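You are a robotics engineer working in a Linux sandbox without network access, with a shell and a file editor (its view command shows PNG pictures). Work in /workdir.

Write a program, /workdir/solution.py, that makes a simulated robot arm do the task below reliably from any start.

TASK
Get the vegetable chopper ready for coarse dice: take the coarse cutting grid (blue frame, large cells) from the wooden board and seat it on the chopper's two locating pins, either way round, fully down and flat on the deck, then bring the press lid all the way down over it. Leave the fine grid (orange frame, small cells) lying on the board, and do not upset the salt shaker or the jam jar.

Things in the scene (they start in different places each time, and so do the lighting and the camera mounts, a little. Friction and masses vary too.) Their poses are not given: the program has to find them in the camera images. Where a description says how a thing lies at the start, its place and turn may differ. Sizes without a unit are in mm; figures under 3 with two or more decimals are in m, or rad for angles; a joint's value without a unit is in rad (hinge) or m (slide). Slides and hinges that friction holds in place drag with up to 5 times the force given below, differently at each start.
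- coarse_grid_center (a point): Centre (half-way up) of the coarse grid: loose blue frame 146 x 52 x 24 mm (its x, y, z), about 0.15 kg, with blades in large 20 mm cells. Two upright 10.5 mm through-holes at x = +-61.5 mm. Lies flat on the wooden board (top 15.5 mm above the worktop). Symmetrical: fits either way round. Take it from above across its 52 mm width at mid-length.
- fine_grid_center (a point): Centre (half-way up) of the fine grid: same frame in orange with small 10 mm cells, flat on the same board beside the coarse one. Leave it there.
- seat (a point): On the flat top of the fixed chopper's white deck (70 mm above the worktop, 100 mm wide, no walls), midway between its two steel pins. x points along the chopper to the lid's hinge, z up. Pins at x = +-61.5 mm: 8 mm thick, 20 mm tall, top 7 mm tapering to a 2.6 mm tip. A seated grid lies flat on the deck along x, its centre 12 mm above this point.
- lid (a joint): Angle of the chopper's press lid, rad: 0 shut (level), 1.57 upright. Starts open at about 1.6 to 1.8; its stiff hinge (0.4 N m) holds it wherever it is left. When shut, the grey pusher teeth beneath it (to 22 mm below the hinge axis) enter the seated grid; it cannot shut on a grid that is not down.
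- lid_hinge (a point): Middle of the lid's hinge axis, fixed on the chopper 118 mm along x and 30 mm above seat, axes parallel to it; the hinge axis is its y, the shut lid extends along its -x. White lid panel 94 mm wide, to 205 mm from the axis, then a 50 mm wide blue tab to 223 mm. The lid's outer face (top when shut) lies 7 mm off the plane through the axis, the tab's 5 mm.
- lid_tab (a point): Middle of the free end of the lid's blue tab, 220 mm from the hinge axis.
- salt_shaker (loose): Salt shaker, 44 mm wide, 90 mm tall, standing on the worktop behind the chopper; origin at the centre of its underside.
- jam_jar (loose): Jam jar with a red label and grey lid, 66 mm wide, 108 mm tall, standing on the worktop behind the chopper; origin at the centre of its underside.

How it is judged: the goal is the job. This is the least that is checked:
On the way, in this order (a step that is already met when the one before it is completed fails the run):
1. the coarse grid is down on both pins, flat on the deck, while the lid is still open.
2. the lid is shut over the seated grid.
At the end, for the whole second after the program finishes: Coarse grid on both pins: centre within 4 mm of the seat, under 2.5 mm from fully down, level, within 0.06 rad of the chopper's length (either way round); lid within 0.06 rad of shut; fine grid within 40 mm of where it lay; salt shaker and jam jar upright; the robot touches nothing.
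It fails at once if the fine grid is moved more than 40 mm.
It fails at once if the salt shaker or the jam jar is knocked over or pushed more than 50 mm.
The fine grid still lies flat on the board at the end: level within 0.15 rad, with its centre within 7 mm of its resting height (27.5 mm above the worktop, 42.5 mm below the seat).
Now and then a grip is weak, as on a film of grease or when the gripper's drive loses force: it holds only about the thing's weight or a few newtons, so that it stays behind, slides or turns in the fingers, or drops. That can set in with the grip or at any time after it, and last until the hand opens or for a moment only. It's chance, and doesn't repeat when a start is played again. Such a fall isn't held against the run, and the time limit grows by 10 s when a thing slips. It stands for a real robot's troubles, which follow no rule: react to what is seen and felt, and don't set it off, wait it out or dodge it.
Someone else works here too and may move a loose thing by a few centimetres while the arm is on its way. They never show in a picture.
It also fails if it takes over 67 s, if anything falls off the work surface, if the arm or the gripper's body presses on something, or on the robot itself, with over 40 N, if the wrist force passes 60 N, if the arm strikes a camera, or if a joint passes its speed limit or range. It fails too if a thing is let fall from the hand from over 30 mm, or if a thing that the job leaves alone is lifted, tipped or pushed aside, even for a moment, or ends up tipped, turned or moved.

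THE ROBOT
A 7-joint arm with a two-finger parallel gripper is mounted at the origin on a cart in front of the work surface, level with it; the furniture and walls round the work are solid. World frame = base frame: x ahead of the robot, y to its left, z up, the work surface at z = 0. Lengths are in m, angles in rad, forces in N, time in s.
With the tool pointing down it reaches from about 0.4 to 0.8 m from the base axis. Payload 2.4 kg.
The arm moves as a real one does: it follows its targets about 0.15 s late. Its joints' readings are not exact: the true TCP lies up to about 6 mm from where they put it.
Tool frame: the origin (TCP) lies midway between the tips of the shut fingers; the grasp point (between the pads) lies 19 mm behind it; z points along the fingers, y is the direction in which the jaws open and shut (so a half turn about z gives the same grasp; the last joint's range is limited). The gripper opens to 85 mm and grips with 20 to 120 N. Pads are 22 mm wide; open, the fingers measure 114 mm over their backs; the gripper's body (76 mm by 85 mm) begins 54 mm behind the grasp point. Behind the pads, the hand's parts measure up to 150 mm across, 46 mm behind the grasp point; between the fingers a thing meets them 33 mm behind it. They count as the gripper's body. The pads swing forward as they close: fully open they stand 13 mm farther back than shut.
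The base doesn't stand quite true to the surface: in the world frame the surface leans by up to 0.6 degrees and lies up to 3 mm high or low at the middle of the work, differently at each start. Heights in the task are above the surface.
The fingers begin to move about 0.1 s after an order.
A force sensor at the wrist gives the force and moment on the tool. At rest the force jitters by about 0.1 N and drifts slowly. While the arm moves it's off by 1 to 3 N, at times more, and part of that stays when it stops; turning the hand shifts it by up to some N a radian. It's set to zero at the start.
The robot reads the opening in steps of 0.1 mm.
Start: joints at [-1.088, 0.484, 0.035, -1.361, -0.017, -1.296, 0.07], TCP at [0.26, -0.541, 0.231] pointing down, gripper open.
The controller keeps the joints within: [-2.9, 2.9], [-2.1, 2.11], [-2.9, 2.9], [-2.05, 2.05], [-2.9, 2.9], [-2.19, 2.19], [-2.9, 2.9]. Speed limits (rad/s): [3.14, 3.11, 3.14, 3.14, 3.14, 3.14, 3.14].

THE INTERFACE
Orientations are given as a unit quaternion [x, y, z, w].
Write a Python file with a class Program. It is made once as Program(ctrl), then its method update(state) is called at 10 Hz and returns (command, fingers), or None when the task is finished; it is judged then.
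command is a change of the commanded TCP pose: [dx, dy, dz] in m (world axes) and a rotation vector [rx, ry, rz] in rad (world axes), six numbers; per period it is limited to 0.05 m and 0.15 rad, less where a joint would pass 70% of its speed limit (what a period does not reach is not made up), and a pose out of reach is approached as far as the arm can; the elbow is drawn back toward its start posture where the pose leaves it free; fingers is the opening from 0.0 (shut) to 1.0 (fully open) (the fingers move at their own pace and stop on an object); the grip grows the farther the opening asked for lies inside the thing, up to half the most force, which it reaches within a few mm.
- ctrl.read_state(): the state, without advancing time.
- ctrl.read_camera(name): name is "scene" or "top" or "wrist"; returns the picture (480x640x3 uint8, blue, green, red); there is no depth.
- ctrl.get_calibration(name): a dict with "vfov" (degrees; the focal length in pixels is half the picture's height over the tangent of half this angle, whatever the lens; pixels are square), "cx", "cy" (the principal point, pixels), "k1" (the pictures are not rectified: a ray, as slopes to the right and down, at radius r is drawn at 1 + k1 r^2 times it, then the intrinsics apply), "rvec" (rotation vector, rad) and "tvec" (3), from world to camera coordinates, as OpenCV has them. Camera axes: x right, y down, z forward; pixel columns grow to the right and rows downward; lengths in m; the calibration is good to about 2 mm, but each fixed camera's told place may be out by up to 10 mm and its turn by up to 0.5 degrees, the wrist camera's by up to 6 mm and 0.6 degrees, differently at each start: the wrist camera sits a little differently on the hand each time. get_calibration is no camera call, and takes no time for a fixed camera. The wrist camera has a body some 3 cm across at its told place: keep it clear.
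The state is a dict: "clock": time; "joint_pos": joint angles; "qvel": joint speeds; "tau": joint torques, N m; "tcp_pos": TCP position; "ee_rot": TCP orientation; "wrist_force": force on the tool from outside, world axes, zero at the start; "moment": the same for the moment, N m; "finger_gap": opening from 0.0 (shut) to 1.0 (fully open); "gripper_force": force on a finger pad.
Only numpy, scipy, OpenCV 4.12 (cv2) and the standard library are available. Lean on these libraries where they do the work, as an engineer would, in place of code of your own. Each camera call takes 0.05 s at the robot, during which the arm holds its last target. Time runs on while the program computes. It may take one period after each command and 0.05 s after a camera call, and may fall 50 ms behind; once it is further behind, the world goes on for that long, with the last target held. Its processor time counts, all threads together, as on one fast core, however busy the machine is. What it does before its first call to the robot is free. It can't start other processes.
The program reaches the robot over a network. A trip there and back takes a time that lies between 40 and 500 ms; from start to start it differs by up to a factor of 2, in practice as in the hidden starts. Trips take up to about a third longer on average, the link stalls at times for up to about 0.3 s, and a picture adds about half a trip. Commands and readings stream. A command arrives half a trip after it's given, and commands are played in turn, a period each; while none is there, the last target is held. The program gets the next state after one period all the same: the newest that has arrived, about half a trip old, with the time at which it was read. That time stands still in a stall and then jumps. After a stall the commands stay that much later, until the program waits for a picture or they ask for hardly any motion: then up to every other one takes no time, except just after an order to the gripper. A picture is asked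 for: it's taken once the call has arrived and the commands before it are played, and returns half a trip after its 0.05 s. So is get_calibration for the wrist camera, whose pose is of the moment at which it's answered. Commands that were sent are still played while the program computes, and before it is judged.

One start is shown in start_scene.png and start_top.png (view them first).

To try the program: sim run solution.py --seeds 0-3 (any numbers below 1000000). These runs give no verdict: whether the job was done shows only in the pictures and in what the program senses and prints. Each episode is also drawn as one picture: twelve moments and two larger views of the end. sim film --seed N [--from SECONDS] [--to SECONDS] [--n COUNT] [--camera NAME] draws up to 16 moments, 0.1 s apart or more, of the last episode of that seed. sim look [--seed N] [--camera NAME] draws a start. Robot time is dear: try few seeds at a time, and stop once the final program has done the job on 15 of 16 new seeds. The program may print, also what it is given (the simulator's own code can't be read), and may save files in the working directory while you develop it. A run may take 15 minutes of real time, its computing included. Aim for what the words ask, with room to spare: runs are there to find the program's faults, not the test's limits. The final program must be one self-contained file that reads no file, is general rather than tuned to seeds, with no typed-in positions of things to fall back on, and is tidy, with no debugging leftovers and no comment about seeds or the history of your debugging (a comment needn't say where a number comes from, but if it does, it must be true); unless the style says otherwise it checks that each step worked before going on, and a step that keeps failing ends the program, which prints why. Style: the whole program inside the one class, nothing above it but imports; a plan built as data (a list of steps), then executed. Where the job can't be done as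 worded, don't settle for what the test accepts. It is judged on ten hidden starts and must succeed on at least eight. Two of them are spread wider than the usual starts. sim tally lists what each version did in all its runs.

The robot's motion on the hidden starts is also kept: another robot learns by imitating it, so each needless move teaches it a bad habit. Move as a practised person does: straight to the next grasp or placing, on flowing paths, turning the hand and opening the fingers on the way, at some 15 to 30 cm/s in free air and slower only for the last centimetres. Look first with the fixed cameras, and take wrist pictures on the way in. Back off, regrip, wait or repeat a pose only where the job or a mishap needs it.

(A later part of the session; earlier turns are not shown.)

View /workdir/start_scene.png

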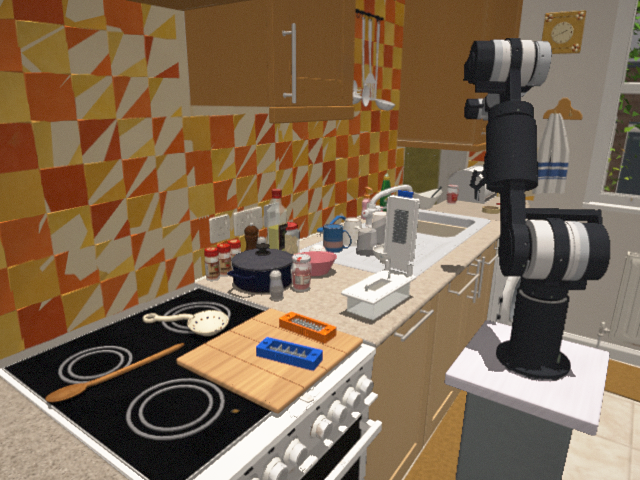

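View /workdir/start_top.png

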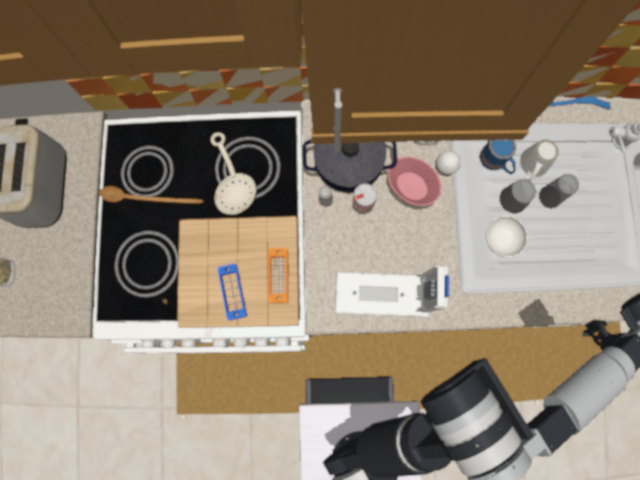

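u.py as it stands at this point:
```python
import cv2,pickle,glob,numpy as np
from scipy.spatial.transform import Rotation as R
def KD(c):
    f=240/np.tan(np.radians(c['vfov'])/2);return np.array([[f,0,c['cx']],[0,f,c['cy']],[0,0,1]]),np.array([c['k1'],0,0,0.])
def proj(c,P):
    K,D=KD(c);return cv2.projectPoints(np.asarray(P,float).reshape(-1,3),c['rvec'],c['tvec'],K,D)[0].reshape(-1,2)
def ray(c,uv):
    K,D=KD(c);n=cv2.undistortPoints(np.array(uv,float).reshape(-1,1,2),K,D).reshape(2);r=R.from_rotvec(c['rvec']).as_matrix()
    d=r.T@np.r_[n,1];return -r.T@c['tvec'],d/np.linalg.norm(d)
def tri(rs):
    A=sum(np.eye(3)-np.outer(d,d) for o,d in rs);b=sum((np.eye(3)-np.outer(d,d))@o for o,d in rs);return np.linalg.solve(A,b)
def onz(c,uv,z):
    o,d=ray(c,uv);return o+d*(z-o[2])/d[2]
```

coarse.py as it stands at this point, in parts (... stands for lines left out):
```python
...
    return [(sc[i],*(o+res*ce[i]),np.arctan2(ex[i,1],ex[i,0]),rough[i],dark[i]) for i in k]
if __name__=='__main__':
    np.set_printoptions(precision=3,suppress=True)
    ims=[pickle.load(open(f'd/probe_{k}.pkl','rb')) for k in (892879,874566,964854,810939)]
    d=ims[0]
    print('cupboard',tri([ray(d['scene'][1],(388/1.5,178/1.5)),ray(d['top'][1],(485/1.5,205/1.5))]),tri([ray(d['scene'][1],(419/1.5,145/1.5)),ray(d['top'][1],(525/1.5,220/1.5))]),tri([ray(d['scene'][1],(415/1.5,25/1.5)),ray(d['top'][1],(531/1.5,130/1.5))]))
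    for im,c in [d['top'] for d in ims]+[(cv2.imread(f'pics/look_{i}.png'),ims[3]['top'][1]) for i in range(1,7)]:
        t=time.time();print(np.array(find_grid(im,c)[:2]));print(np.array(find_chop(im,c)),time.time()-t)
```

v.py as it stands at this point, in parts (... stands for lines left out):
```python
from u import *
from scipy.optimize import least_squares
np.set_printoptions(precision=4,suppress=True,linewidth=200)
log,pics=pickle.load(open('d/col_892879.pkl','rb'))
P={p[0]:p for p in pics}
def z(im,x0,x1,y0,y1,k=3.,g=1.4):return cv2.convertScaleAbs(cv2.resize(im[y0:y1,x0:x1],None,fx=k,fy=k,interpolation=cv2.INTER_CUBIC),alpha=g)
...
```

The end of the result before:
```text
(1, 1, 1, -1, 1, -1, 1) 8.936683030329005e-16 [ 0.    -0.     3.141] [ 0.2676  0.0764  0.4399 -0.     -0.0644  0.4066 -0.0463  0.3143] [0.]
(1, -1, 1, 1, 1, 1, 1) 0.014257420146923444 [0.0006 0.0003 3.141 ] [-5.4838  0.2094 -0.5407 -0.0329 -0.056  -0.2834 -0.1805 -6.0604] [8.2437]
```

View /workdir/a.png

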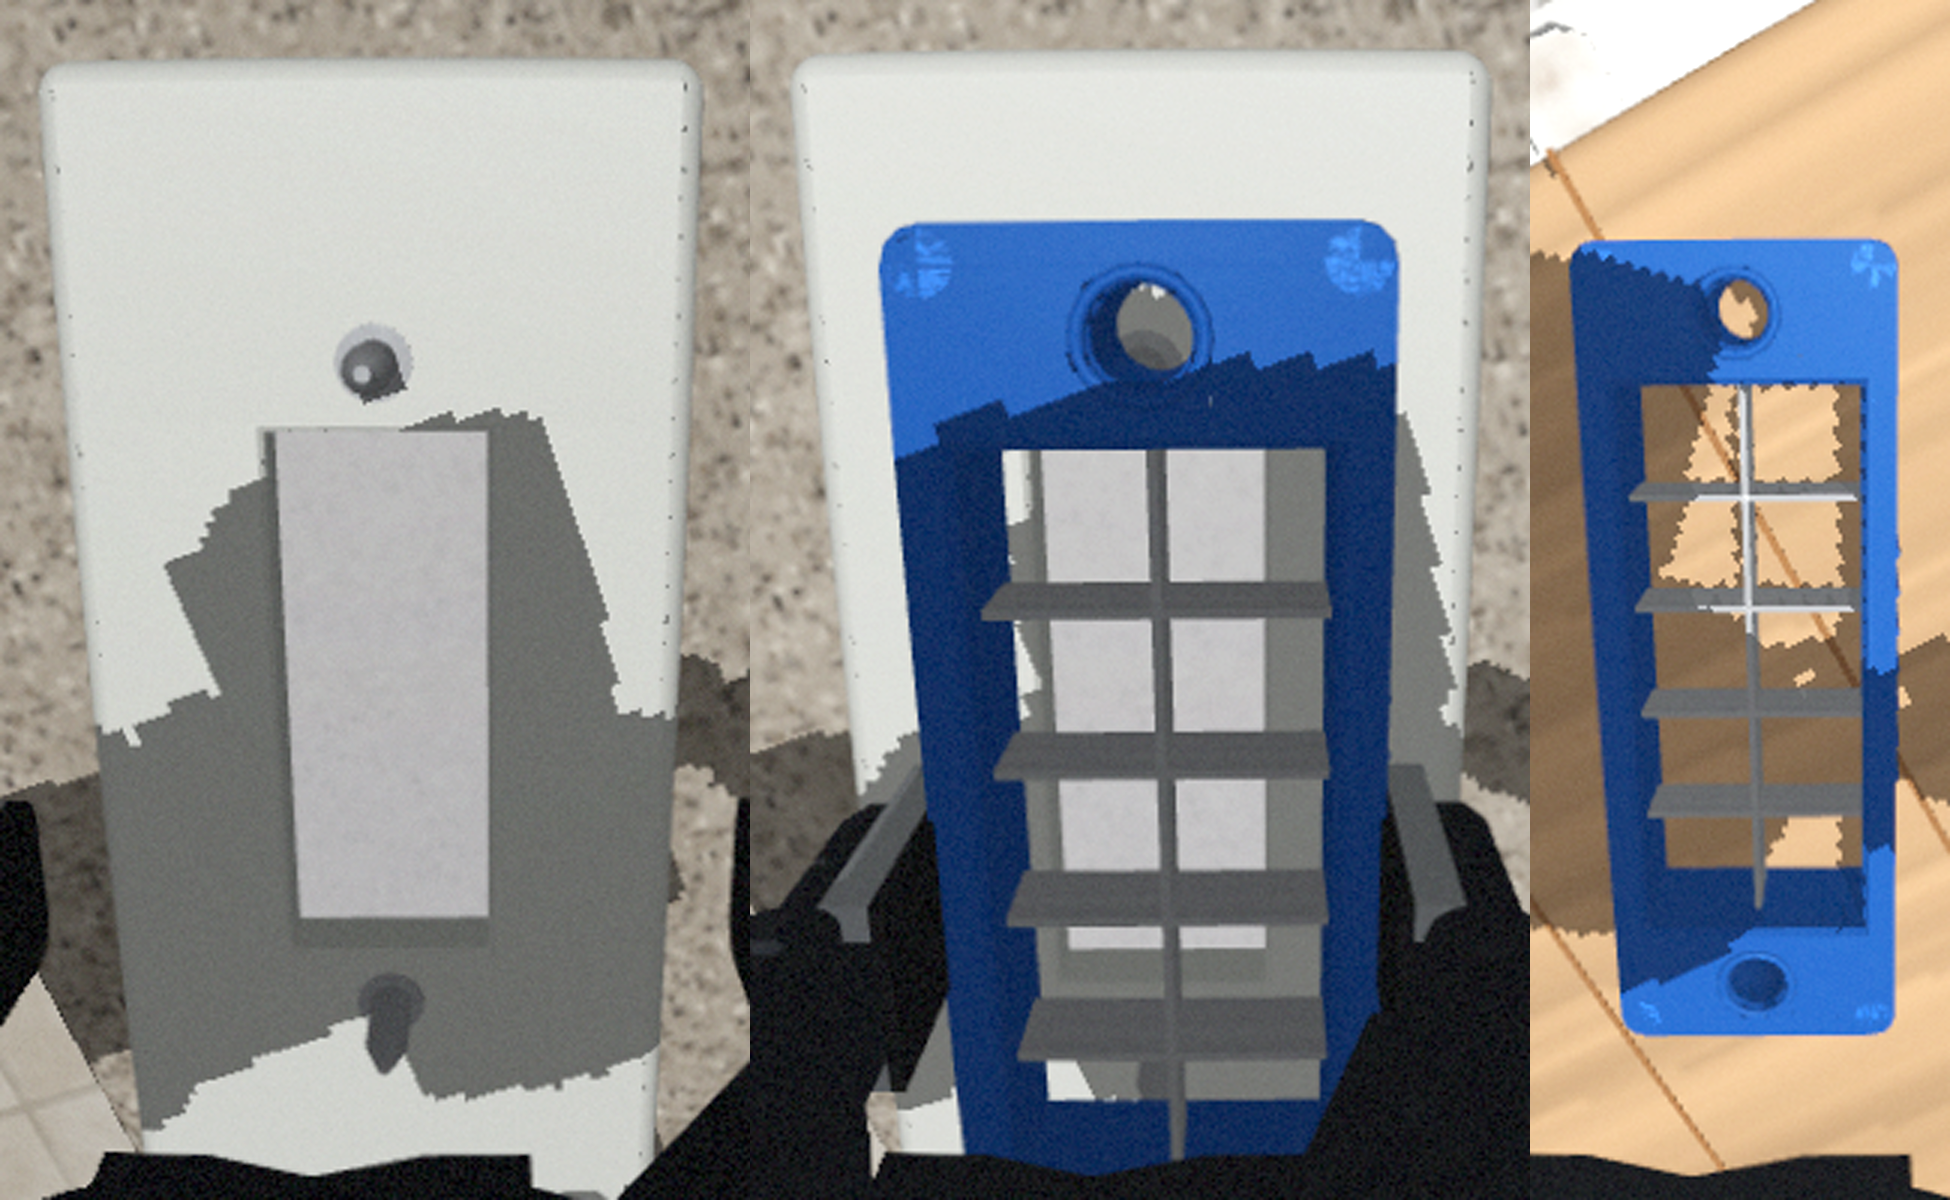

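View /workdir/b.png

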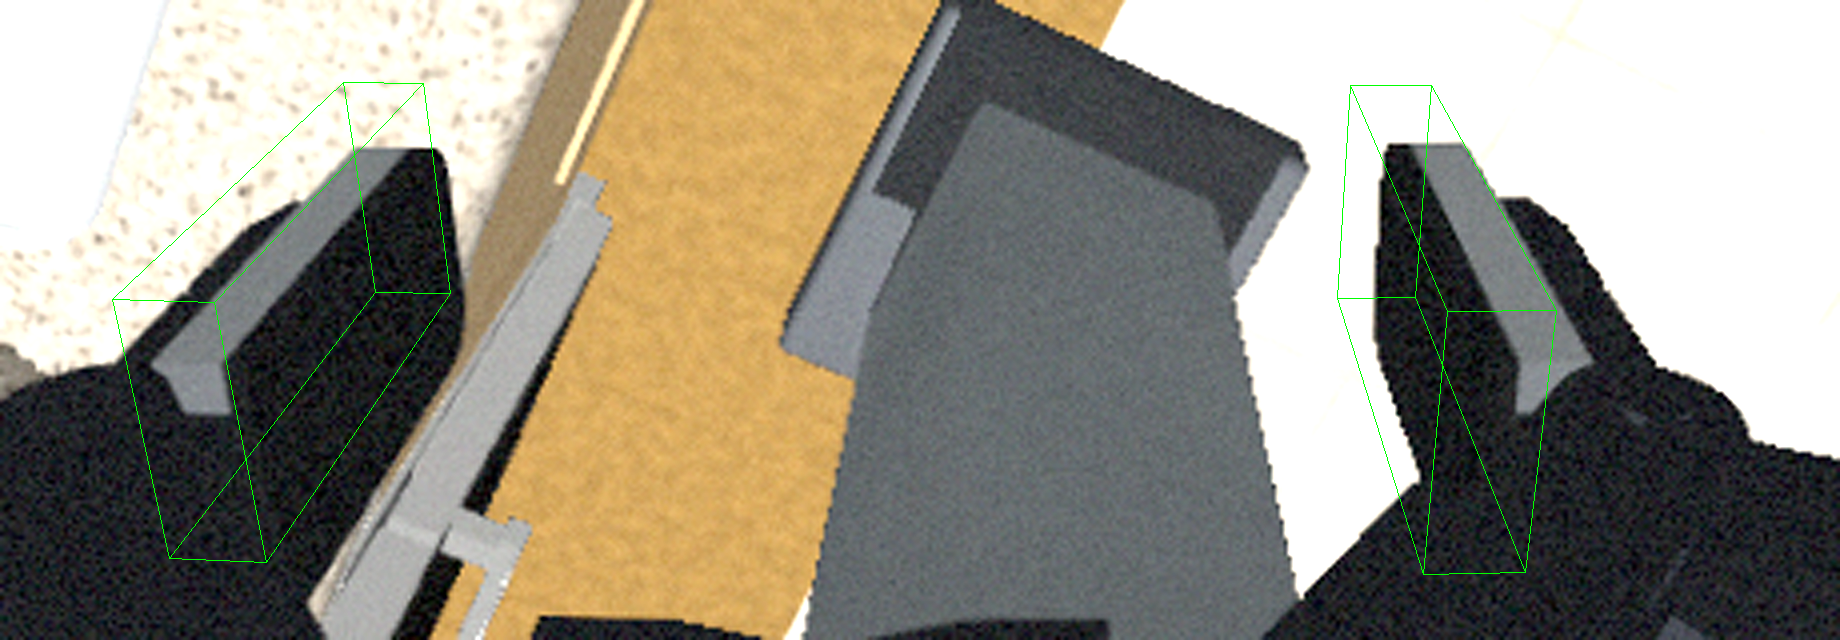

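```bash
cd /workdir; cat > solution.py <<'E'
from collections import Counter
from itertools import combinations, product

import cv2
import numpy as np
from scipy.interpolate import BSpline
from scipy.optimize import least_squares
from scipy.spatial.transform import Rotation


class Program:
    """Seats the coarse grid on the chopper's pins, then shuts the lid.

    Frames are 4x4 matrices. A hand pose is [x, y, z, yaw, pitch, roll], with no
    pitch or roll when the fingers point down. Steps are generators that yield
    one command a period and raise Setback when their check fails.
    """

    PERIOD = 0.1
    FAST, ACCELERATION, TURN_RATE = 0.28, 0.7, 1.2
    MAX_SETBACKS = 4

    GRID_HALF = np.array([0.073, 0.026, 0.012])
    GRID_WINDOW = np.array([0.050, 0.020, 0.012])
    BOARD_TOP, DECK_TOP = 0.0155, 0.070
    DECK_FRONT, DECK_SIDE, DECK_THICKNESS, DECK_ROUNDING = 0.110, 0.050, 0.008, 0.003
    DECK_WINDOW = (0.050, 0.019)
    PIN_X, PIN_HEIGHT = 0.0615, 0.020
    HINGE = np.array([0.118, 0.0, 0.030])
    LID_LENGTH, LID_FACE, PUSH_RADIUS = 0.223, 0.007, 0.195

    STROKE, PAD_HALF_WIDTH, PAD_THICKNESS = 0.085, 0.011, 0.0075
    OPEN, CLEAR, GRIP, SHUT = 1.0, 0.85, 0.45, 0.0
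    GRASP_DEPTH = 0.008      # TCP below the grid's centre
    CARRY_HEIGHT = 0.140     # the held grid clears the jar and the shaker
    WRIST_LENGTH = 0.314
    WRIST_REACH = 0.560      # a raised wrist keeps short of the wall cupboards
    DOWN = np.diag([1.0, -1.0, -1.0, 1.0])

    class Setback(Exception):
        """Raised with the name of a remedy and the reason for it."""

    # ---------------------------------------------------------------- plan

    def __init__(self, ctrl):
        self.ctrl = ctrl
        self.plan = [
            self.survey,
            self.reach_for_grid,
            self.sight_grid,
            self.grasp_grid,
            self.carry_grid,
            self.sight_seat,
            self.lower_onto_pins,
            self.release_grid,
            self.shut_lid,
            self.withdraw,
        ]
        # remedy: (steps to put in first, step of the plan to go on from)
        self.remedies = {
            "survey again": ([], self.survey),
            "fetch again": ([self.look_for_grid], self.sight_grid),
            "regrip": ([self.put_grid_back, self.look_for_grid], self.sight_grid),
            "aim again": ([self.back_off_pins], self.sight_seat),
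            "push again": ([], self.shut_lid),
        }
        self.build_models()
        self.fingers = self.OPEN
        self.holding = False
        self.setbacks = Counter()
        self.commands = self.execute()

    def update(self, state):
        self.state = state
        return next(self.commands, None)

    def execute(self):
        self.pose = self.hand_pose(self.tool_frame())
        steps = list(self.plan)
        while steps:
            step = steps.pop(0)
            try:
                yield from step()
            except self.Setback as setback:
                remedy, reason = setback.args
                self.setbacks[remedy] += 1
                if self.setbacks[remedy] > self.MAX_SETBACKS:
                    print(f"Giving up at {step.__name__}: {reason}.")
                    return
                print(f"{self.state['clock']:.1f} s, {step.__name__}: {reason}; {remedy}.")
                first, resume = self.remedies[remedy]
                steps = first + self.plan[self.plan.index(resume):]
        print("The coarse grid is seated and the lid is shut.")

    # --------------------------------------------------------------- steps

    def survey(self):
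        """Finds the grid and the chopper from above; calibrates the wrist camera."""
        view = self.fixed_view("top")
        self.wrist = self.calibrate_wrist_camera()
        match, self.grid = self.match_grid(view, self.BOARD_TOP)
        if match < 0.2:
            raise self.Setback("survey again", "the coarse grid is not in sight")
        self.seat, self.lid_angle = self.find_chopper(view)
        self.pick_place = None
        yield from ()

    def reach_for_grid(self):
        """Swings over the open lid to just above the grid."""
        goal = self.pose_above(self.grid, 0.060)
        tab = self.apply(self.seat, self.lid_point(self.lid_angle, self.LID_LENGTH))
        path = []
        for side in (-0.14, 0.18):
            share = np.clip((tab[1] + side - self.pose[1]) / (goal[1] - self.pose[1]), 0.05, 0.85)
            via = self.pose + share * (goal - self.pose)
            via[:2] *= max(1.0, 0.44 / np.hypot(*via[:2]))
            via[2] = tab[2] + 0.045
            path.append(via)
        yield from self.move(path + [self.raised(goal, 0.09), goal])

    def sight_grid(self):
        """Measures the grid from close by, where it may have been moved to."""
        view = yield from self.wrist_view()
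        self.grid = self.find_grid(view)
        if self.pick_place is None:
            self.pick_place = self.grid

    def grasp_grid(self):
        goal = self.hand_pose(self.facing(self.grid) @ self.frame([0, 0, -self.GRASP_DEPTH]) @ self.DOWN)
        up = np.r_[self.grid[:3, 2], 0, 0, 0]
        self.fingers = self.CLEAR
        blocked = yield from self.move([goal + 0.05 * up, goal + 0.02 * up, goal],
                                       speeds=[0.15, 0.07, 0.05], force_limit=12.0)
        if blocked:
            raise self.Setback("fetch again", "the hand met something on its way down")
        yield from self.wait(1)
        yield from self.set_fingers(self.GRIP)
        if abs(self.gap() - 2 * self.GRID_HALF[1]) > 0.005 or self.state["gripper_force"] < 15.0:
            raise self.Setback("fetch again", "the fingers have no firm hold of the grid")
        self.holding = True

    def carry_grid(self):
        goal = self.hover_pose()
        height = max(self.CARRY_HEIGHT, self.pose[2] + 0.06)
        path = [self.raised(self.pose, 0.55 * (height - self.pose[2]))]
        for share in (0.06, 0.45, 0.92):
            via = self.pose + share * (goal - self.pose)
            via[2] = height
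            path.append(via)
        yield from self.move(path + [goal])

    def sight_seat(self):
        """Measures the held grid and the deck in one picture, so common errors cancel."""
        view = yield from self.wrist_view()
        self.check_hold()
        grid = self.find_held_grid(view)
        self.in_hand = np.linalg.inv(self.tool_frame()) @ grid
        if not -0.20 < self.hand_pose(self.seating_frame(0.0))[4] < 0.20:
            raise self.Setback("regrip", "the grid has turned in the fingers")
        self.seat = self.find_deck(view, grid)

    def lower_onto_pins(self):
        heights = [0.034, 0.024, 0.020, 0.014, 0.008, 0.003, 0.001, -0.003]
        speeds = [0.08, 0.04, 0.018, 0.022, 0.03, 0.015, 0.008, 0.008]
        path = [self.hand_pose(self.seating_frame(height)) for height in heights]
        yield from self.move(path, speeds, force_limit=6.0, compliant=True)
        height = (np.linalg.inv(self.seat) @ self.tool_frame() @ self.in_hand)[2, 3] - self.GRID_HALF[2]
        if height > 0.008:
            raise self.Setback("aim again", f"the grid stuck {1000 * height:.0f} mm above the deck")

    def release_grid(self):
        self.holding = False
        yield from self.set_fingers(self.CLEAR)
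        view = yield from self.wrist_view(settle=0)
        self.grid = self.find_held_grid(view)
        local = np.linalg.inv(self.seat) @ self.grid
        if (np.hypot(*local[:2, 3]) > 0.005 or local[2, 3] - self.GRID_HALF[2] > 0.004
                or abs(local[2, 0]) > 0.04):
            raise self.Setback("fetch again", "the grid is not flat on its seat")

    def shut_lid(self):
        """Loops over the tab and pushes the lid round its hinge with the shut fingertips."""
        tab = self.lid_point(self.lid_angle, self.LID_LENGTH)
        here = self.apply(np.linalg.inv(self.seat), self.pose[:3])
        loop = [tab + offset for offset in ([-0.07, 0, 0.022], [0.034, 0, 0.022], [0.040, 0, -0.026])]
        angles = [*np.arange(min(self.lid_angle, 1.62), 0.25, -0.14), 0.16, 0.08, 0.035, 0.015, -0.03]
        arc = [self.lid_point(angle, self.PUSH_RADIUS, self.LID_FACE) + [self.PAD_HALF_WIDTH, 0, 0]
               for angle in angles]
        path = [self.raised(self.pose, 0.07), self.pushing_pose(here + [0, 0, 0.14])]
        path += [self.pushing_pose(point) for point in loop + arc]
        speeds = [0.2, self.FAST, self.FAST, 0.2, 0.08]
        speeds += list(np.interp(angles, [0.015, 0.035, 0.16, 0.5, 1.3, 1.6], [0.008, 0.02, 0.1, 0.2, 0.2, 0.08]))
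        yield from self.move(path, speeds, force_limit=22.0, shut_above=self.pose[2] + 0.07)

    def withdraw(self):
        """Lifts the hand off the lid and checks that the lid is shut."""
        tip = self.apply(np.linalg.inv(self.seat), self.state["tcp_pos"])
        felt_angle = (tip[2] - self.HINGE[2] - self.LID_FACE) / self.PUSH_RADIUS
        yield from self.move([self.raised(self.pose, 0.06)])
        view = yield from self.wrist_view(settle=2)
        blue, angle = self.find_tab(view, self.seat, np.arange(0.0, 0.7, 0.01))
        if blue < 0.3:
            _, angle = self.find_tab(self.fixed_view("scene"), self.seat, np.arange(0.0, 1.9, 0.02))
        if angle > 0.25 or felt_angle > 0.04:
            self.lid_angle = max(angle, felt_angle)
            raise self.Setback("push again", "the lid is not shut")

    def look_for_grid(self):
        """Opens the hand and brings the camera back over where the grid was last known."""
        self.holding = False
        yield from self.set_fingers(self.CLEAR)
        goal = self.pose_above(self.grid, 0.0)
        goal[2] = self.CARRY_HEIGHT + 0.02
        yield from self.move([self.raised(self.pose, max(goal[2] - self.pose[2], 0.01)), goal])

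    def put_grid_back(self):
        """Lays a badly held grid flat where it was taken from."""
        goal = self.hand_pose(self.facing(self.pick_place) @ np.linalg.inv(self.in_hand))
        path = [self.raised(self.pose, 0.06)] + [self.raised(goal, rise) for rise in (0.16, 0.03, 0.008, 0.0)]
        yield from self.move(path, [0.2, 0.2, 0.08, 0.02, 0.01], force_limit=8.0)
        self.grid = self.pick_place

    def back_off_pins(self):
        yield from self.move([self.raised(self.pose, 0.015), self.hover_pose()], [0.08, 0.08])

    # --------------------------------------------------------------- poses

    @staticmethod
    def frame(position, turn=(0.0, 0.0, 0.0)):
        frame = np.eye(4)
        frame[:3, :3] = cv2.Rodrigues(np.array(turn, float))[0]
        frame[:3, 3] = position
        return frame

    @staticmethod
    def apply(frame, points):
        return np.asarray(points) @ frame[:3, :3].T + frame[:3, 3]

    @staticmethod
    def raised(pose, height):
        return pose + [0, 0, height, 0, 0, 0]

    def tool_frame(self):
        return self.frame(self.state["tcp_pos"], Rotation.from_quat(self.state["ee_rot"]).as_rotvec())

    def hand_pose(self, tool):
        angles = Rotation.from_matrix((tool @ self.DOWN)[:3, :3]).as_euler("ZYX")
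        angles[0] = (angles[0] + np.pi / 2) % (2 * np.pi) - np.pi / 2
        return np.r_[tool[:3, 3], angles]

    def facing(self, grid):
        """The grid's frame, taken the way round that needs the least turning of the hand."""
        heading = np.arctan2(-self.seat[1, 0], -self.seat[0, 0]) - 0.3
        if grid[:2, 0] @ [np.cos(heading), np.sin(heading)] < 0:
            return grid @ self.frame([0, 0, 0], [0, 0, np.pi])
        return grid

    def pose_above(self, grid, height):
        pose = self.raised(self.hand_pose(self.facing(grid) @ self.DOWN), height)
        pose[4:] = 0.0
        return pose

    def hover_pose(self):
        """Above the pins, with the wrist camera on the side away from the lid."""
        return self.hand_pose(self.seat @ self.frame([-0.005, 0, 0.046], [0, 0, np.pi]) @ self.DOWN)

    def seating_frame(self, height):
        """The tool frame that holds the grid level over the pins, this far above the deck."""
        grid = self.seat @ self.frame([0, 0, self.GRID_HALF[2] + height], [0, 0, np.pi])
        return grid @ np.linalg.inv(self.in_hand)

    def lid_point(self, angle, radius, outward=0.0):
        """A point on the lid's middle plane, in the seat's frame."""
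        sin, cos = np.sin(angle), np.cos(angle)
        return self.HINGE + [outward * sin - radius * cos, 0.0, outward * cos + radius * sin]

    def pushing_pose(self, point):
        """Fingertips at a point of the seat's frame, the wrist leaning back if it is far out."""
        excess = self.apply(self.seat, point)[0] - self.WRIST_REACH
        lean = np.arcsin(np.clip(excess / self.WRIST_LENGTH, 0.0, 0.5)) * np.interp(point[2], [0.05, 0.13], [0, 1])
        turned = self.frame([0, 0, 0], [0, 0, np.pi])
        return self.hand_pose(self.seat @ self.frame(point, [lean, 0, 0]) @ turned @ self.DOWN)

    # -------------------------------------------------------------- motion

    def command(self, pose):
        turn = Rotation.from_euler("ZYX", pose[3:]) * Rotation.from_euler("ZYX", self.pose[3:]).inv()
        change = np.r_[pose[:3] - self.pose[:3], turn.as_rotvec()]
        self.pose = pose
        return change, self.fingers

    def wait(self, periods):
        for _ in range(periods):
            yield self.command(self.pose)

    def gap(self):
        return self.state["finger_gap"] * self.STROKE

    def set_fingers(self, opening):
        """Orders an opening and waits until the fingers reach it or stop on something."""
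        self.fingers = opening
        first = self.gap()
        for _ in range(15):
            gap, clock = self.gap(), self.state["clock"]
            yield from self.wait(1)
            stopped = self.state["clock"] > clock and abs(self.gap() - gap) < 0.0005 < abs(gap - first) / 4
            gripping = opening == self.GRIP and self.state["gripper_force"] > 40.0
            if stopped or gripping or abs(self.gap() - opening * self.STROKE) < 0.004:
                return

    def check_hold(self):
        if self.holding and self.gap() < 2 * self.GRID_HALF[1] - 0.007:
            self.grid = self.tool_frame() @ self.DOWN
            raise self.Setback("fetch again", "the grid slipped out of the fingers")

    def trajectory(self, path, speeds):
        """One pose a period along a spline that rounds the path's corners."""
        points = np.c_[[self.pose, *path], [speeds[0], *speeds]]
        degree = min(2, len(path))
        knots = np.r_[[0] * degree, np.linspace(0, 1, len(points) - degree + 1), [1] * degree]
        curve = BSpline(knots, points, degree)(np.linspace(0, 1, 40 * len(path)))
        steps = np.diff(curve[:, :6], axis=0)
        lengths = 1e-9 + np.maximum(np.linalg.norm(steps[:, :3], axis=1),
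                                    np.linalg.norm(steps[:, 3:], axis=1) * self.FAST / self.TURN_RATE)
        bend = np.linalg.norm(np.diff(steps[:, :3] / lengths[:, None], axis=0), axis=1) / lengths[1:]
        squared = np.r_[0, np.minimum(curve[1:-1, 6] ** 2, self.ACCELERATION / (bend + 1e-9)), 0]
        gain = 2 * self.ACCELERATION * np.r_[0, np.cumsum(lengths)]
        squared = np.minimum.accumulate(squared - gain) + gain
        squared = np.minimum.accumulate((squared + gain)[::-1])[::-1] - gain
        speed = np.sqrt(np.maximum(squared, 1e-12))
        times = np.r_[0, np.cumsum(2 * lengths / (speed[1:] + speed[:-1]))]
        ticks = np.linspace(0, times[-1], int(np.ceil(times[-1] / self.PERIOD)) + 1)[1:]
        return np.array([np.interp(ticks, times, column) for column in curve[:, :6].T]).T

    def move(self, path, speeds=None, force_limit=25.0, compliant=False, shut_above=np.inf):
        """Follows a path; stops and returns True if the hand meets more than the force limit.

        A compliant move gives way to sideways forces and stops for upward ones only.
        """
        rest = self.state["wrist_force"]
        give = np.zeros(6)
        for pose in self.trajectory(path, speeds or [self.FAST] * len(path)):
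            self.check_hold()
            force = self.state["wrist_force"] - rest
            if (force[2] if compliant else np.linalg.norm(force)) > force_limit:
                yield self.command(self.hand_pose(self.tool_frame()))
                return True
            if compliant:
                give[:2] += np.clip(3e-5 * (force[:2] - np.clip(force[:2], -2, 2)), -5e-4, 5e-4)
            if pose[2] > shut_above:
                self.fingers = self.SHUT
            yield self.command(pose + give)
        return False

    # ------------------------------------------------------------- cameras

    def fixed_view(self, name):
        """A picture with its lens and the camera's frame, for a camera that is at rest."""
        image = self.ctrl.read_camera(name)
        told = self.ctrl.get_calibration(name)
        return {
            "image": image.astype(np.float32),
            "focal": image.shape[0] / 2 / np.tan(np.radians(told["vfov"]) / 2),
            "centre": np.array([told["cx"], told["cy"]]),
            "k1": told["k1"],
            "camera": np.linalg.inv(self.frame(told["tvec"], told["rvec"])),
        }

    def wrist_view(self, settle=3):
        yield from self.wait(settle)
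        image = self.ctrl.read_camera("wrist")
        self.state = self.ctrl.read_state()
        return {**self.wrist, "image": image.astype(np.float32), "camera": self.tool_frame() @ self.wrist["camera"]}

    def calibrate_wrist_camera(self):
        """The wrist view in the tool frame, its mount corrected by where the open pads appear."""
        view = self.fixed_view("wrist")
        view["camera"] = np.linalg.inv(self.tool_frame()) @ view["camera"]
        darkness = -np.log(view["image"][..., 2] + 30)
        tool, support = self.fit_edges(view, darkness, 0.12, self.pad_edges, np.eye(4),
                                       [0.004, 0.004, 0.004, 1e-4, 1e-4, 0.006], (24, 10, 4, 3))
        if support > 0.4:
            view["camera"] = np.linalg.inv(tool) @ view["camera"]
        return view

    @staticmethod
    def project(view, points):
        local = (points - view["camera"][:3, 3]) @ view["camera"][:3, :3]
        slopes = np.clip(local[..., :2] / np.maximum(local[..., 2:], 1e-3), -1.0, 1.0)
        squared = slopes[..., :1] ** 2 + slopes[..., 1:] ** 2
        return slopes * (1 + view["k1"] * squared) * view["focal"] + view["centre"]

    @staticmethod
    def sample(image, pixels):
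        return cv2.remap(image, pixels.astype(np.float32), None, cv2.INTER_LINEAR)

    def plan_view(self, view, image, height, cell):
        """The image redrawn on a level plane over the arm's reach, and each cell's place."""
        x, y = np.meshgrid(np.arange(0.27, 0.85, cell), np.arange(-0.40, 0.65, cell))
        places = np.dstack([x, y, np.full_like(x, height)])
        return self.sample(image, self.project(view, places)), places

    @staticmethod
    def blueness(view):
        blue, red = view["image"][..., 0], view["image"][..., 2]
        return np.clip(((blue - red) / (blue + red + 20) - 0.04) / 0.3, 0, 1)

    # --------------------------------------------------------- edge models

    @staticmethod
    def box_corners(low, high):
        return np.array(list(product(*zip(low, high))))

    @staticmethod
    def box_edges(low, high, spacing, inset, hollow=False):
        """Rows of (point, direction, normal, normal) along a box's edges or an upright shaft's rims."""
        axes, rows = np.eye(3), []
        for (a, b), sign_a, sign_b in product(combinations(range(3), 2), (-1, 1), (-1, 1)):
            along = 3 - a - b
            span = high[along] - low[along] - 2 * inset
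            if span <= 0 or (hollow and along == 2):
                continue
            for place in low[along] + inset + np.linspace(0, span, int(span / spacing) + 2):
                point = (axes[a] * (high if sign_a > 0 else low) + axes[b] * (high if sign_b > 0 else low)
                         + axes[along] * place)
                rows.append([point, axes[along], axes[a] * (-sign_a if hollow else sign_a), axes[b] * sign_b])
        return np.array(rows)

    def build_models(self):
        self.grid_edges = np.vstack([self.box_edges(-self.GRID_HALF, self.GRID_HALF, 0.004, 0.006),
                                     self.box_edges(-self.GRID_WINDOW, self.GRID_WINDOW, 0.004, 0.004, True)])
        length, width = self.DECK_WINDOW
        outline = self.box_edges([-self.DECK_FRONT, -self.DECK_SIDE, -self.DECK_THICKNESS],
                                 [self.PIN_X, self.DECK_SIDE, -self.DECK_ROUNDING], 0.004, 0.006)
        window = self.box_edges([-length, -width, -self.DECK_THICKNESS], [length, width, 0], 0.004, 0.004, True)
        self.deck_edges = np.vstack([outline[outline[:, 0, 0] < self.PIN_X], window])
        inner, outer = self.STROKE / 2, self.STROKE / 2 + self.PAD_THICKNESS
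        pads = np.vstack([self.box_edges([-self.PAD_HALF_WIDTH, low, -0.050], [self.PAD_HALF_WIDTH, high, -0.013],
                                         0.001, 0.0015) for low, high in ((inner, outer), (-outer, -inner))])
        x, _, z = pads[:, 0].T
        self.pad_edges = pads[z > np.where(x > 0, -0.022, -0.030)]

    def outline(self, view, edges, frame):
        """The model's edges that part a seen face from a hidden one."""
        sight = self.apply(np.linalg.inv(frame), view["camera"][:3, 3]) - edges[:, 0]
        return edges[(sight * edges[:, 2]).sum(1) * (sight * edges[:, 3]).sum(1) < 0]

    def fit_edges(self, view, feature, contrast, edges, guess, spread, reaches, visible=None):
        """Fits a model's outline to a picture; returns its frame and the share of the outline found.

        A one-channel feature must fall outwards across the outline; one with more need only change.
        The spread is the guess's uncertainty in its own axes; reaches are search ranges in pixels.
        """
        change, frame, support = np.zeros(6), guess, 0.0
        for reach in reaches:
            points, along, first, second = self.outline(view, edges, frame).transpose(1, 0, 2)
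            pixels, ahead, outside = self.project(
                view, self.apply(frame, [points, points + 1e-3 * along, points + 1e-3 * (first + second)]))
            tangent = (ahead - pixels) / (np.linalg.norm(ahead - pixels, axis=1, keepdims=True) + 1e-9)
            normal = tangent[:, ::-1] * [1, -1]
            normal *= np.sign(((outside - pixels) * normal).sum(1, keepdims=True))
            offsets = np.arange(-reach - 1.5, reach + 1.6, 0.5)
            lines = pixels[:, None] + normal[:, None] * offsets[:, None]
            profile = np.mean([self.sample(feature, lines + k * tangent[:, None]) for k in range(-3, 4)], axis=0)
            fall = (profile[:, :-6] + profile[:, 1:-5] + profile[:, 2:-4]
                    - profile[:, 4:-2] - profile[:, 5:-1] - profile[:, 6:]) / 3
            strength = fall if fall.ndim == 2 else np.linalg.norm(fall, axis=2)
            seen = np.ones(len(points), bool)
            if visible is not None:
                seen = self.sample(visible, pixels[None])[0] > 0.99
            offsets = offsets[3:-3]
            found = seen & (strength.max(1) > contrast)
            if found.sum() < 12:
                return frame, 0.0
            best = np.argmax(strength * (1 - 0.2 * np.abs(offsets) / max(reach, 10)), axis=1)
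            targets = (pixels + normal * offsets[best, None])[found]
            points, normal = points[found], normal[found]

            def misses(change):
                moved = self.apply(guess @ self.frame(change[:3], change[3:]), points)
                return ((self.project(view, moved) - targets) * normal).sum(1)

            def residuals(change):
                miss = misses(change) / max(0.6, reach / 5)
                return np.r_[np.sign(miss) * np.sqrt(np.log1p(miss ** 2)), change / spread]

            change = least_squares(residuals, change, x_scale=spread, method="lm", ftol=1e-4, max_nfev=100).x
            frame = guess @ self.frame(change[:3], change[3:])
            support = (np.abs(misses(change)) < 1.5).sum() / seen.sum()
        return frame, support

    # ------------------------------------------------------ finding things

    def match_grid(self, view, floor):
        """Searches for a grid lying flat at a given height; returns the match and its frame."""
        cell = 0.003
        blue, places = self.plan_view(view, self.blueness(view), floor + 0.02, cell)
        x, y = np.meshgrid(*[np.arange(-28, 29) * cell] * 2)
        matches = []
        for yaw in np.radians(np.arange(0, 180, 5)):
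            local = np.abs(np.dstack([x * np.cos(yaw) + y * np.sin(yaw), y * np.cos(yaw) - x * np.sin(yaw)]))
            solid = (local < self.GRID_HALF[:2]).all(2) & (local > self.GRID_WINDOW[:2] - 0.001).any(2)
            near = (local < self.GRID_HALF[:2] + 0.01).all(2)
            template = (1.5 * solid - 0.5 * near) / solid.sum()
            scores = cv2.filter2D(blue, -1, template.astype(np.float32), borderType=cv2.BORDER_CONSTANT)
            _, score, _, (column, row) = cv2.minMaxLoc(scores)
            matches.append((score, *places[row, column, :2], yaw))
        score, x, y, yaw = max(matches)
        return score, self.frame([x, y, floor + self.GRID_HALF[2]], [0, 0, yaw])

    def clear_of_hand(self, view):
        """A mask of the picture without the black parts of the hand."""
        dark = cv2.blur(view["image"], (3, 3)).max(2) < 38
        dark = (dark & (cv2.blur(self.blueness(view), (3, 3)) < 0.4)).astype(np.uint8)
        dark = cv2.morphologyEx(dark, cv2.MORPH_OPEN, np.ones((5, 5)))
        return 1 - cv2.dilate(dark, np.ones((9, 9))).astype(np.float32)

    def best_grid_fit(self, view, guesses, spread):
        blue, visible = self.blueness(view), self.clear_of_hand(view)
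        best, best_support = None, 0.5
        for guess in guesses:
            grid, support = self.fit_edges(view, blue, 0.3, self.grid_edges, guess, spread, (22, 10, 4, 2), visible)
            if support > best_support:
                best, best_support = grid, support
            if best_support > 0.72:
                break
        return best

    def find_grid(self, view):
        guesses = (self.match_grid(view, floor)[1] for floor in (self.BOARD_TOP, self.DECK_TOP + 0.01, 0.0))
        grid = self.best_grid_fit(view, guesses, [0.01, 0.01, 0.01, 0.05, 0.1, 0.1])
        if grid is None:
            match, seen = max((self.match_grid(self.fixed_view(name), self.BOARD_TOP) for name in ("top", "scene")),
                              key=lambda found: found[0])
            if match > 0.2:
                self.grid = seen
            raise self.Setback("fetch again", "no grid lies flat under the hand")
        if grid[2, 2] > np.cos(0.05):
            return self.frame(grid[:3, 3], [0, 0, np.arctan2(grid[1, 0], grid[0, 0])])
        return grid

    def find_held_grid(self, view):
        middle = self.tool_frame() @ self.DOWN @ self.frame([0, 0, self.GRASP_DEPTH])
        guesses = (middle @ self.frame([0, 0, -sag], [0, pitch, 0])
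                   for pitch, sag in product((0, 0.15, -0.15, 0.35, -0.35, 0.6, -0.6), (0, 0.01)))
        grid = self.best_grid_fit(view, guesses, [0.01, 0.003, 0.01, 0.005, 0.2, 0.02])
        if grid is None:
            self.grid, self.in_hand = middle, np.linalg.inv(self.tool_frame()) @ middle
            raise self.Setback("regrip" if self.holding else "fetch again", "the grid is not where it was gripped")
        return grid

    def find_chopper(self, view):
        """Finds two dark pins on a plain bright deck, with the blue tab above one end."""
        cell = 0.003
        shade, places = self.plan_view(view, np.log(view["image"][..., 0] + 10), self.DECK_TOP + 0.004, cell)
        spots = cv2.morphologyEx(shade, cv2.MORPH_BLACKHAT, cv2.getStructuringElement(cv2.MORPH_ELLIPSE, (7, 7)))
        spots = cv2.GaussianBlur(spots, (0, 0), 0.7)
        peaks = np.argwhere((spots == cv2.dilate(spots, np.ones((5, 5)))) & (spots > 0.06))[:, ::-1]
        apart = np.linalg.norm(peaks[:, None] - peaks, axis=2)
        first, second = np.nonzero(np.abs(apart * cell - 2 * self.PIN_X) < 0.008)
        if not len(first):
            raise self.Setback("survey again", "the chopper's pins are not in sight")
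        middle = (peaks[first] + peaks[second]) / 2
        along = (peaks[second] - peaks[first]) / apart[first, second, None]
        x, y = (axis.ravel() for axis in np.meshgrid(np.arange(-0.102, 0.08, 0.006), np.arange(-0.042, 0.043, 0.006)))
        plain = ((np.abs(x) > 0.055) | (np.abs(y) > 0.025)) & (np.hypot(np.abs(x) - self.PIN_X, y) > 0.012)
        deck = self.sample(shade, middle[:, None] + (along[:, None] * x[plain, None]
                                                     + along[:, None, ::-1] * [-1, 1] * y[plain, None]) / cell)
        level = np.median(deck, axis=1)
        roughness = np.minimum(np.abs(deck - level[:, None]), 0.15).mean(1)
        depth = spots[peaks[:, 1], peaks[:, 0]]
        scores = np.minimum(np.minimum(depth[first], depth[second]), 0.2) * np.exp(level) / (roughness + 0.01)
        found = []
        for k in np.argsort(-scores)[:8]:
            seat = self.frame([*(places[0, 0, :2] + cell * middle[k]), self.DECK_TOP],
                              [0, 0, np.arctan2(along[k, 1], along[k, 0])])
            blue, angle = self.find_tab(view, seat, np.arange(1.4, 2.0, 0.01))
            if blue > 0.25:
                found.append((scores[k] * blue, seat, angle))
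        if not found:
            raise self.Setback("survey again", "no chopper with an open lid is in sight")
        return max(found, key=lambda candidate: candidate[0])[1:]

    def find_tab(self, view, seat, angles):
        """How blue the lid's tab appears at the best of these lid angles, and that angle."""
        across = np.outer(np.linspace(-0.02, 0.02, 7), [0, 1, 0])
        tabs = [np.vstack([self.lid_point(angle, radius) + across for radius in (0.210, 0.216, 0.222)])
                for angle in angles]
        blue = self.sample(self.blueness(view), self.project(view, self.apply(seat, tabs))).mean(1)
        return blue.max(), np.median(angles[blue >= 0.95 * blue.max()])

    def clear_of_grid(self, view, grid):
        """A mask of the picture without the hand, the held grid's frame and its blades."""
        hidden = (cv2.blur(self.blueness(view), (3, 3)) > 0.5).astype(np.uint8)
        length, width, half = self.GRID_WINDOW
        boxes = [([x - 0.001, -width, -half], [x + 0.001, width, 0.005]) for x in (-0.03, -0.01, 0.01, 0.03)]
        boxes.append(([-length, -0.001, -half], [length, 0.001, 0.005]))
        boxes += [([-0.014, side * 0.026, -0.008], [0.014, side * 0.045, 0.04]) for side in (-1, 1)]
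        for low, high in boxes:
            corners = self.project(view, self.apply(grid, self.box_corners(low, high)))
            cv2.fillConvexPoly(hidden, cv2.convexHull(np.int32(np.round(corners))), 1)
        return self.clear_of_hand(view) * (1 - cv2.dilate(hidden, np.ones((9, 9))))

    def find_deck(self, view, grid):
        """Refines the seat from the deck's outline and window, as seen past the held grid."""
        visible = self.clear_of_grid(view, grid)
        blue, green, red = cv2.split(np.log(view["image"] + 15))
        colour = cv2.merge([0.2 * green, blue - red, green - red])  # mostly hue, which shadows leave alone
        searches = [  # (model axis of the edges, smoothing, derivative, trial x, y, z and yaw)
            (0, (3, 11), (1, 0), ([0], np.arange(-0.028, 0.028, 0.001), np.arange(-0.012, 0.013, 0.003),
                                  np.arange(-0.06, 0.061, 0.015))),
            (1, (11, 3), (0, 1), (np.arange(-0.028, 0.028, 0.0005), [0], [0], [0])),
        ]
        seat = self.seat
        for axis, smoothing, derivative, ranges in searches:
            slope = np.linalg.norm(cv2.Sobel(cv2.blur(colour, smoothing), -1, *derivative), axis=2) / 4
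            evidence = (np.minimum(slope / 0.05, 1.0) - 0.3) * visible
            edges = self.outline(view, self.deck_edges, seat)
            points = edges[edges[:, 1, axis] > 0, 0]
            trials = np.array(list(product(*ranges)))
            moved = points + trials[:, None, :3] + trials[:, None, 3:] * np.cross([0, 0, 1], points)
            scores = self.sample(evidence, self.project(view, self.apply(seat, moved))).sum(1)
            best = trials[np.argmax(scores)]
            seat = seat @ self.frame(best[:3], [0, 0, best[3]])
        seat, support = self.fit_edges(view, colour, 0.03, self.deck_edges, seat,
                                       [0.005, 0.005, 0.005, 0.005, 0.005, 0.03], (4, 3, 2), visible)
        if support < 0.5:
            raise self.Setback("aim again", "the deck's outline is not clear")
        return seat
E
cat > off.py <<'E'
from u import *
import time
from solution import Program
np.set_printoptions(precision=2,suppress=True,linewidth=200)
class Ctl:
    def read_camera(s,n):return s.d[n][0]
    def get_calibration(s,n):return s.d[n][1]
def six(T):return np.r_[T[:3,3]*1000,np.degrees(R.from_matrix(T[:3,:3]).as_euler('ZYX'))]
class Off(Program):
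    def fit_edges(s,view,feature,contrast,edges,guess,spread,reaches,visible=None):
        t=time.process_time();fr,sup=super().fit_edges(view,feature,contrast,edges,guess,spread,reaches,visible);s.sup=sup
        if not hasattr(s,'can') or s.src is not view['image']: s.src=view['image'];s.can=cv2.resize(view['image'].astype('u1'),None,fx=2,fy=2,interpolation=cv2.INTER_CUBIC)
        uv=s.project(view,s.apply(fr,s.outline(view,edges,fr)[:,0]))
        vs=np.ones(len(uv)) if visible is None else s.sample(visible,uv[None])[0]
        for p,v in zip(uv,vs):cv2.circle(s.can,tuple(np.round(p*2+.5).astype(int).tolist()),1,(0,255,0) if v>.99 else (0,0,255),-1)
        return fr,sup
E
cat > v.py <<'E'
from off import *
cv2.setNumThreads(1)
c=Ctl();p=Off(c);o=[]
for k in (874566,964854,810939,892879):
    c.d=pickle.load(open(f'd/probe_{k}.pkl','rb'));p.state=c.d['st'];t=time.process_time();list(p.survey())
    print(six(p.wrist['camera']),p.sup,six(p.grid),six(p.seat),p.lid_angle,time.process_time()-t);o.append(p.can[560:880,120:1040])
cv2.imwrite('b.png',np.vstack([np.hstack(o[:2]),np.hstack(o[2:])]))
for i in range(1,7):
    v=p.fixed_view('top');v['image']=cv2.imread(f'pics/look_{i}.png').astype('f4');m,g=p.match_grid(v,.0155);s,a=p.find_chopper(v);print(m,six(g),six(s),a)
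log,pics=pickle.load(open('d/col_892879.pkl','rb'));o=[]
for tag,im,_,st in pics[2:]:
    p.state=st;v={**p.wrist,'image':im.astype('f4'),'camera':p.tool_frame()@p.wrist['camera']};t=time.process_time()
    if tag[:4]=='grid':print(tag,six(p.find_grid(v)),p.sup)
    if tag[:4]=='chop':print(tag,six(p.find_deck(v,p.frame([0,2,0]))),p.sup)
    if tag[:4]=='held':
        g=p.find_held_grid(v);print(tag,six(np.linalg.inv(p.tool_frame()@p.DOWN)@g),p.sup)
        if tag>'held1':print(six(p.find_deck(v,g)),p.sup)
    if tag=='chop':
        s=p.find_deck(v,p.frame([0,2,0]))
        for q in p.project(v,p.apply(s,[[.0615,0,.02],[-.0615,0,.02]])):cv2.circle(p.can,tuple(np.round(q*2+.5).astype(int).tolist()),1,(0,0,255),-1)
    print('   cpu',time.process_time()-t)
    if tag in('chop','grid','held3'):o.append(p.can[60:900,300:860])
cv2.imwrite('a.png',np.hstack(o))
E
OMP_NUM_THREADS=1 python3 v.py
```

View /workdir/a.png

View /workdir/b.png

```text
[  71.89   19.3  -139.85   89.99   -0.06  -15.69] 0.7941176470588235 [504.  335.   27.5  50.    0.    0. ] [ 477.  -113.5   70.   -72.9    0.     0. ] 1.7700000000000002 0.33348473999999995
[  74.23   13.77 -141.92   89.49   -0.06  -15.7 ] 0.7254901960784313 [468.  395.   27.5  20.    0.    0. ] [ 577.5   -95.5    70.   -105.75    0.      0.  ] 1.745 0.25591965000000005
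[  69.25   14.94 -138.41   89.83   -0.06  -15.7 ] 0.6078431372549019 [504.  431.   27.5   0.    0.    0. ] [ 514.5  -125.5    70.    -85.82    0.      0.  ] 1.7200000000000002 0.2981072400000002
[  72.85   13.46 -139.08   89.99   -0.06  -15.69] 0.6078431372549019 [462.  389.   27.5 150.    0.    0. ] [ 474.    -62.5    70.   -109.75    0.      0.  ] 1.62 0.26262302999999987
0.6735221743583679 [438.  413.   27.5  45.    0.    0. ] [ 526.5  -109.     70.   -105.38    0.      0.  ] 1.7700000000000002
0.6505909562110901 [435.  320.   27.5 105.    0.    0. ] [451.5   26.    70.   -97.13   0.     0.  ] 1.7800000000000002
0.5669518113136292 [477.  365.   27.5 130.    0.    0. ] [511.5   45.5   70.   -77.01   0.     0.  ] 1.7850000000000001
0.6710478067398071 [564.  290.   27.5 130.    0.    0. ] [511.5  -89.5   70.   -94.18   0.     0.  ] 1.7600000000000002
0.5413180589675903 [552.  245.   27.5  35.    0.    0. ] [430.5  -88.    70.   -77.32   0.     0.  ] 1.6500000000000001
0.6475064158439636 [579.  254.   27.5 170.    0.    0. ] [ 439.5  -112.     70.    -80.07    0.      0.  ] 1.7550000000000003
chop_hi [ 464.95  -67.79   88.07 -109.82   -0.02    0.09] 0.6379310344827587
   cpu 0.0935416400000002
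chop [ 465.74  -67.8    82.86 -109.81    0.04    0.23] 0.6264367816091954
   cpu 0.1888916599999999
grid_hi [454.4  383.05  27.32 151.62   0.     0.  ] 0.9876543209876543
   cpu 0.1675111199999999
grid [454.82 383.98  27.92 151.63   0.     0.  ] 0.9814814814814815
   cpu 0.17130867000000016
grid_lo [455.04 385.21  28.94 151.64   0.     0.  ] 0.9333333333333333
   cpu 0.1726192799999997
held0 [3.75 0.11 8.66 0.28 0.48 0.53] 0.8879310344827587
   cpu 0.03490187000000011
held1 [3.71 0.03 8.55 0.34 0.53 0.44] 0.8803418803418803
   cpu 0.03433030999999964
held2 [3.75 0.08 8.67 0.33 0.48 0.61] 0.8717948717948718
[ 465.96  -67.68   79.64 -109.9    -0.03    0.03] 0.8157894736842105
   cpu 0.12939997999999964
held3 [3.75 0.1  8.58 0.26 0.45 0.6 ] 0.8620689655172413
[ 465.23  -67.89   82.76 -109.94   -0.07    0.21] 0.8172043010752689
   cpu 0.12539802000000044
```

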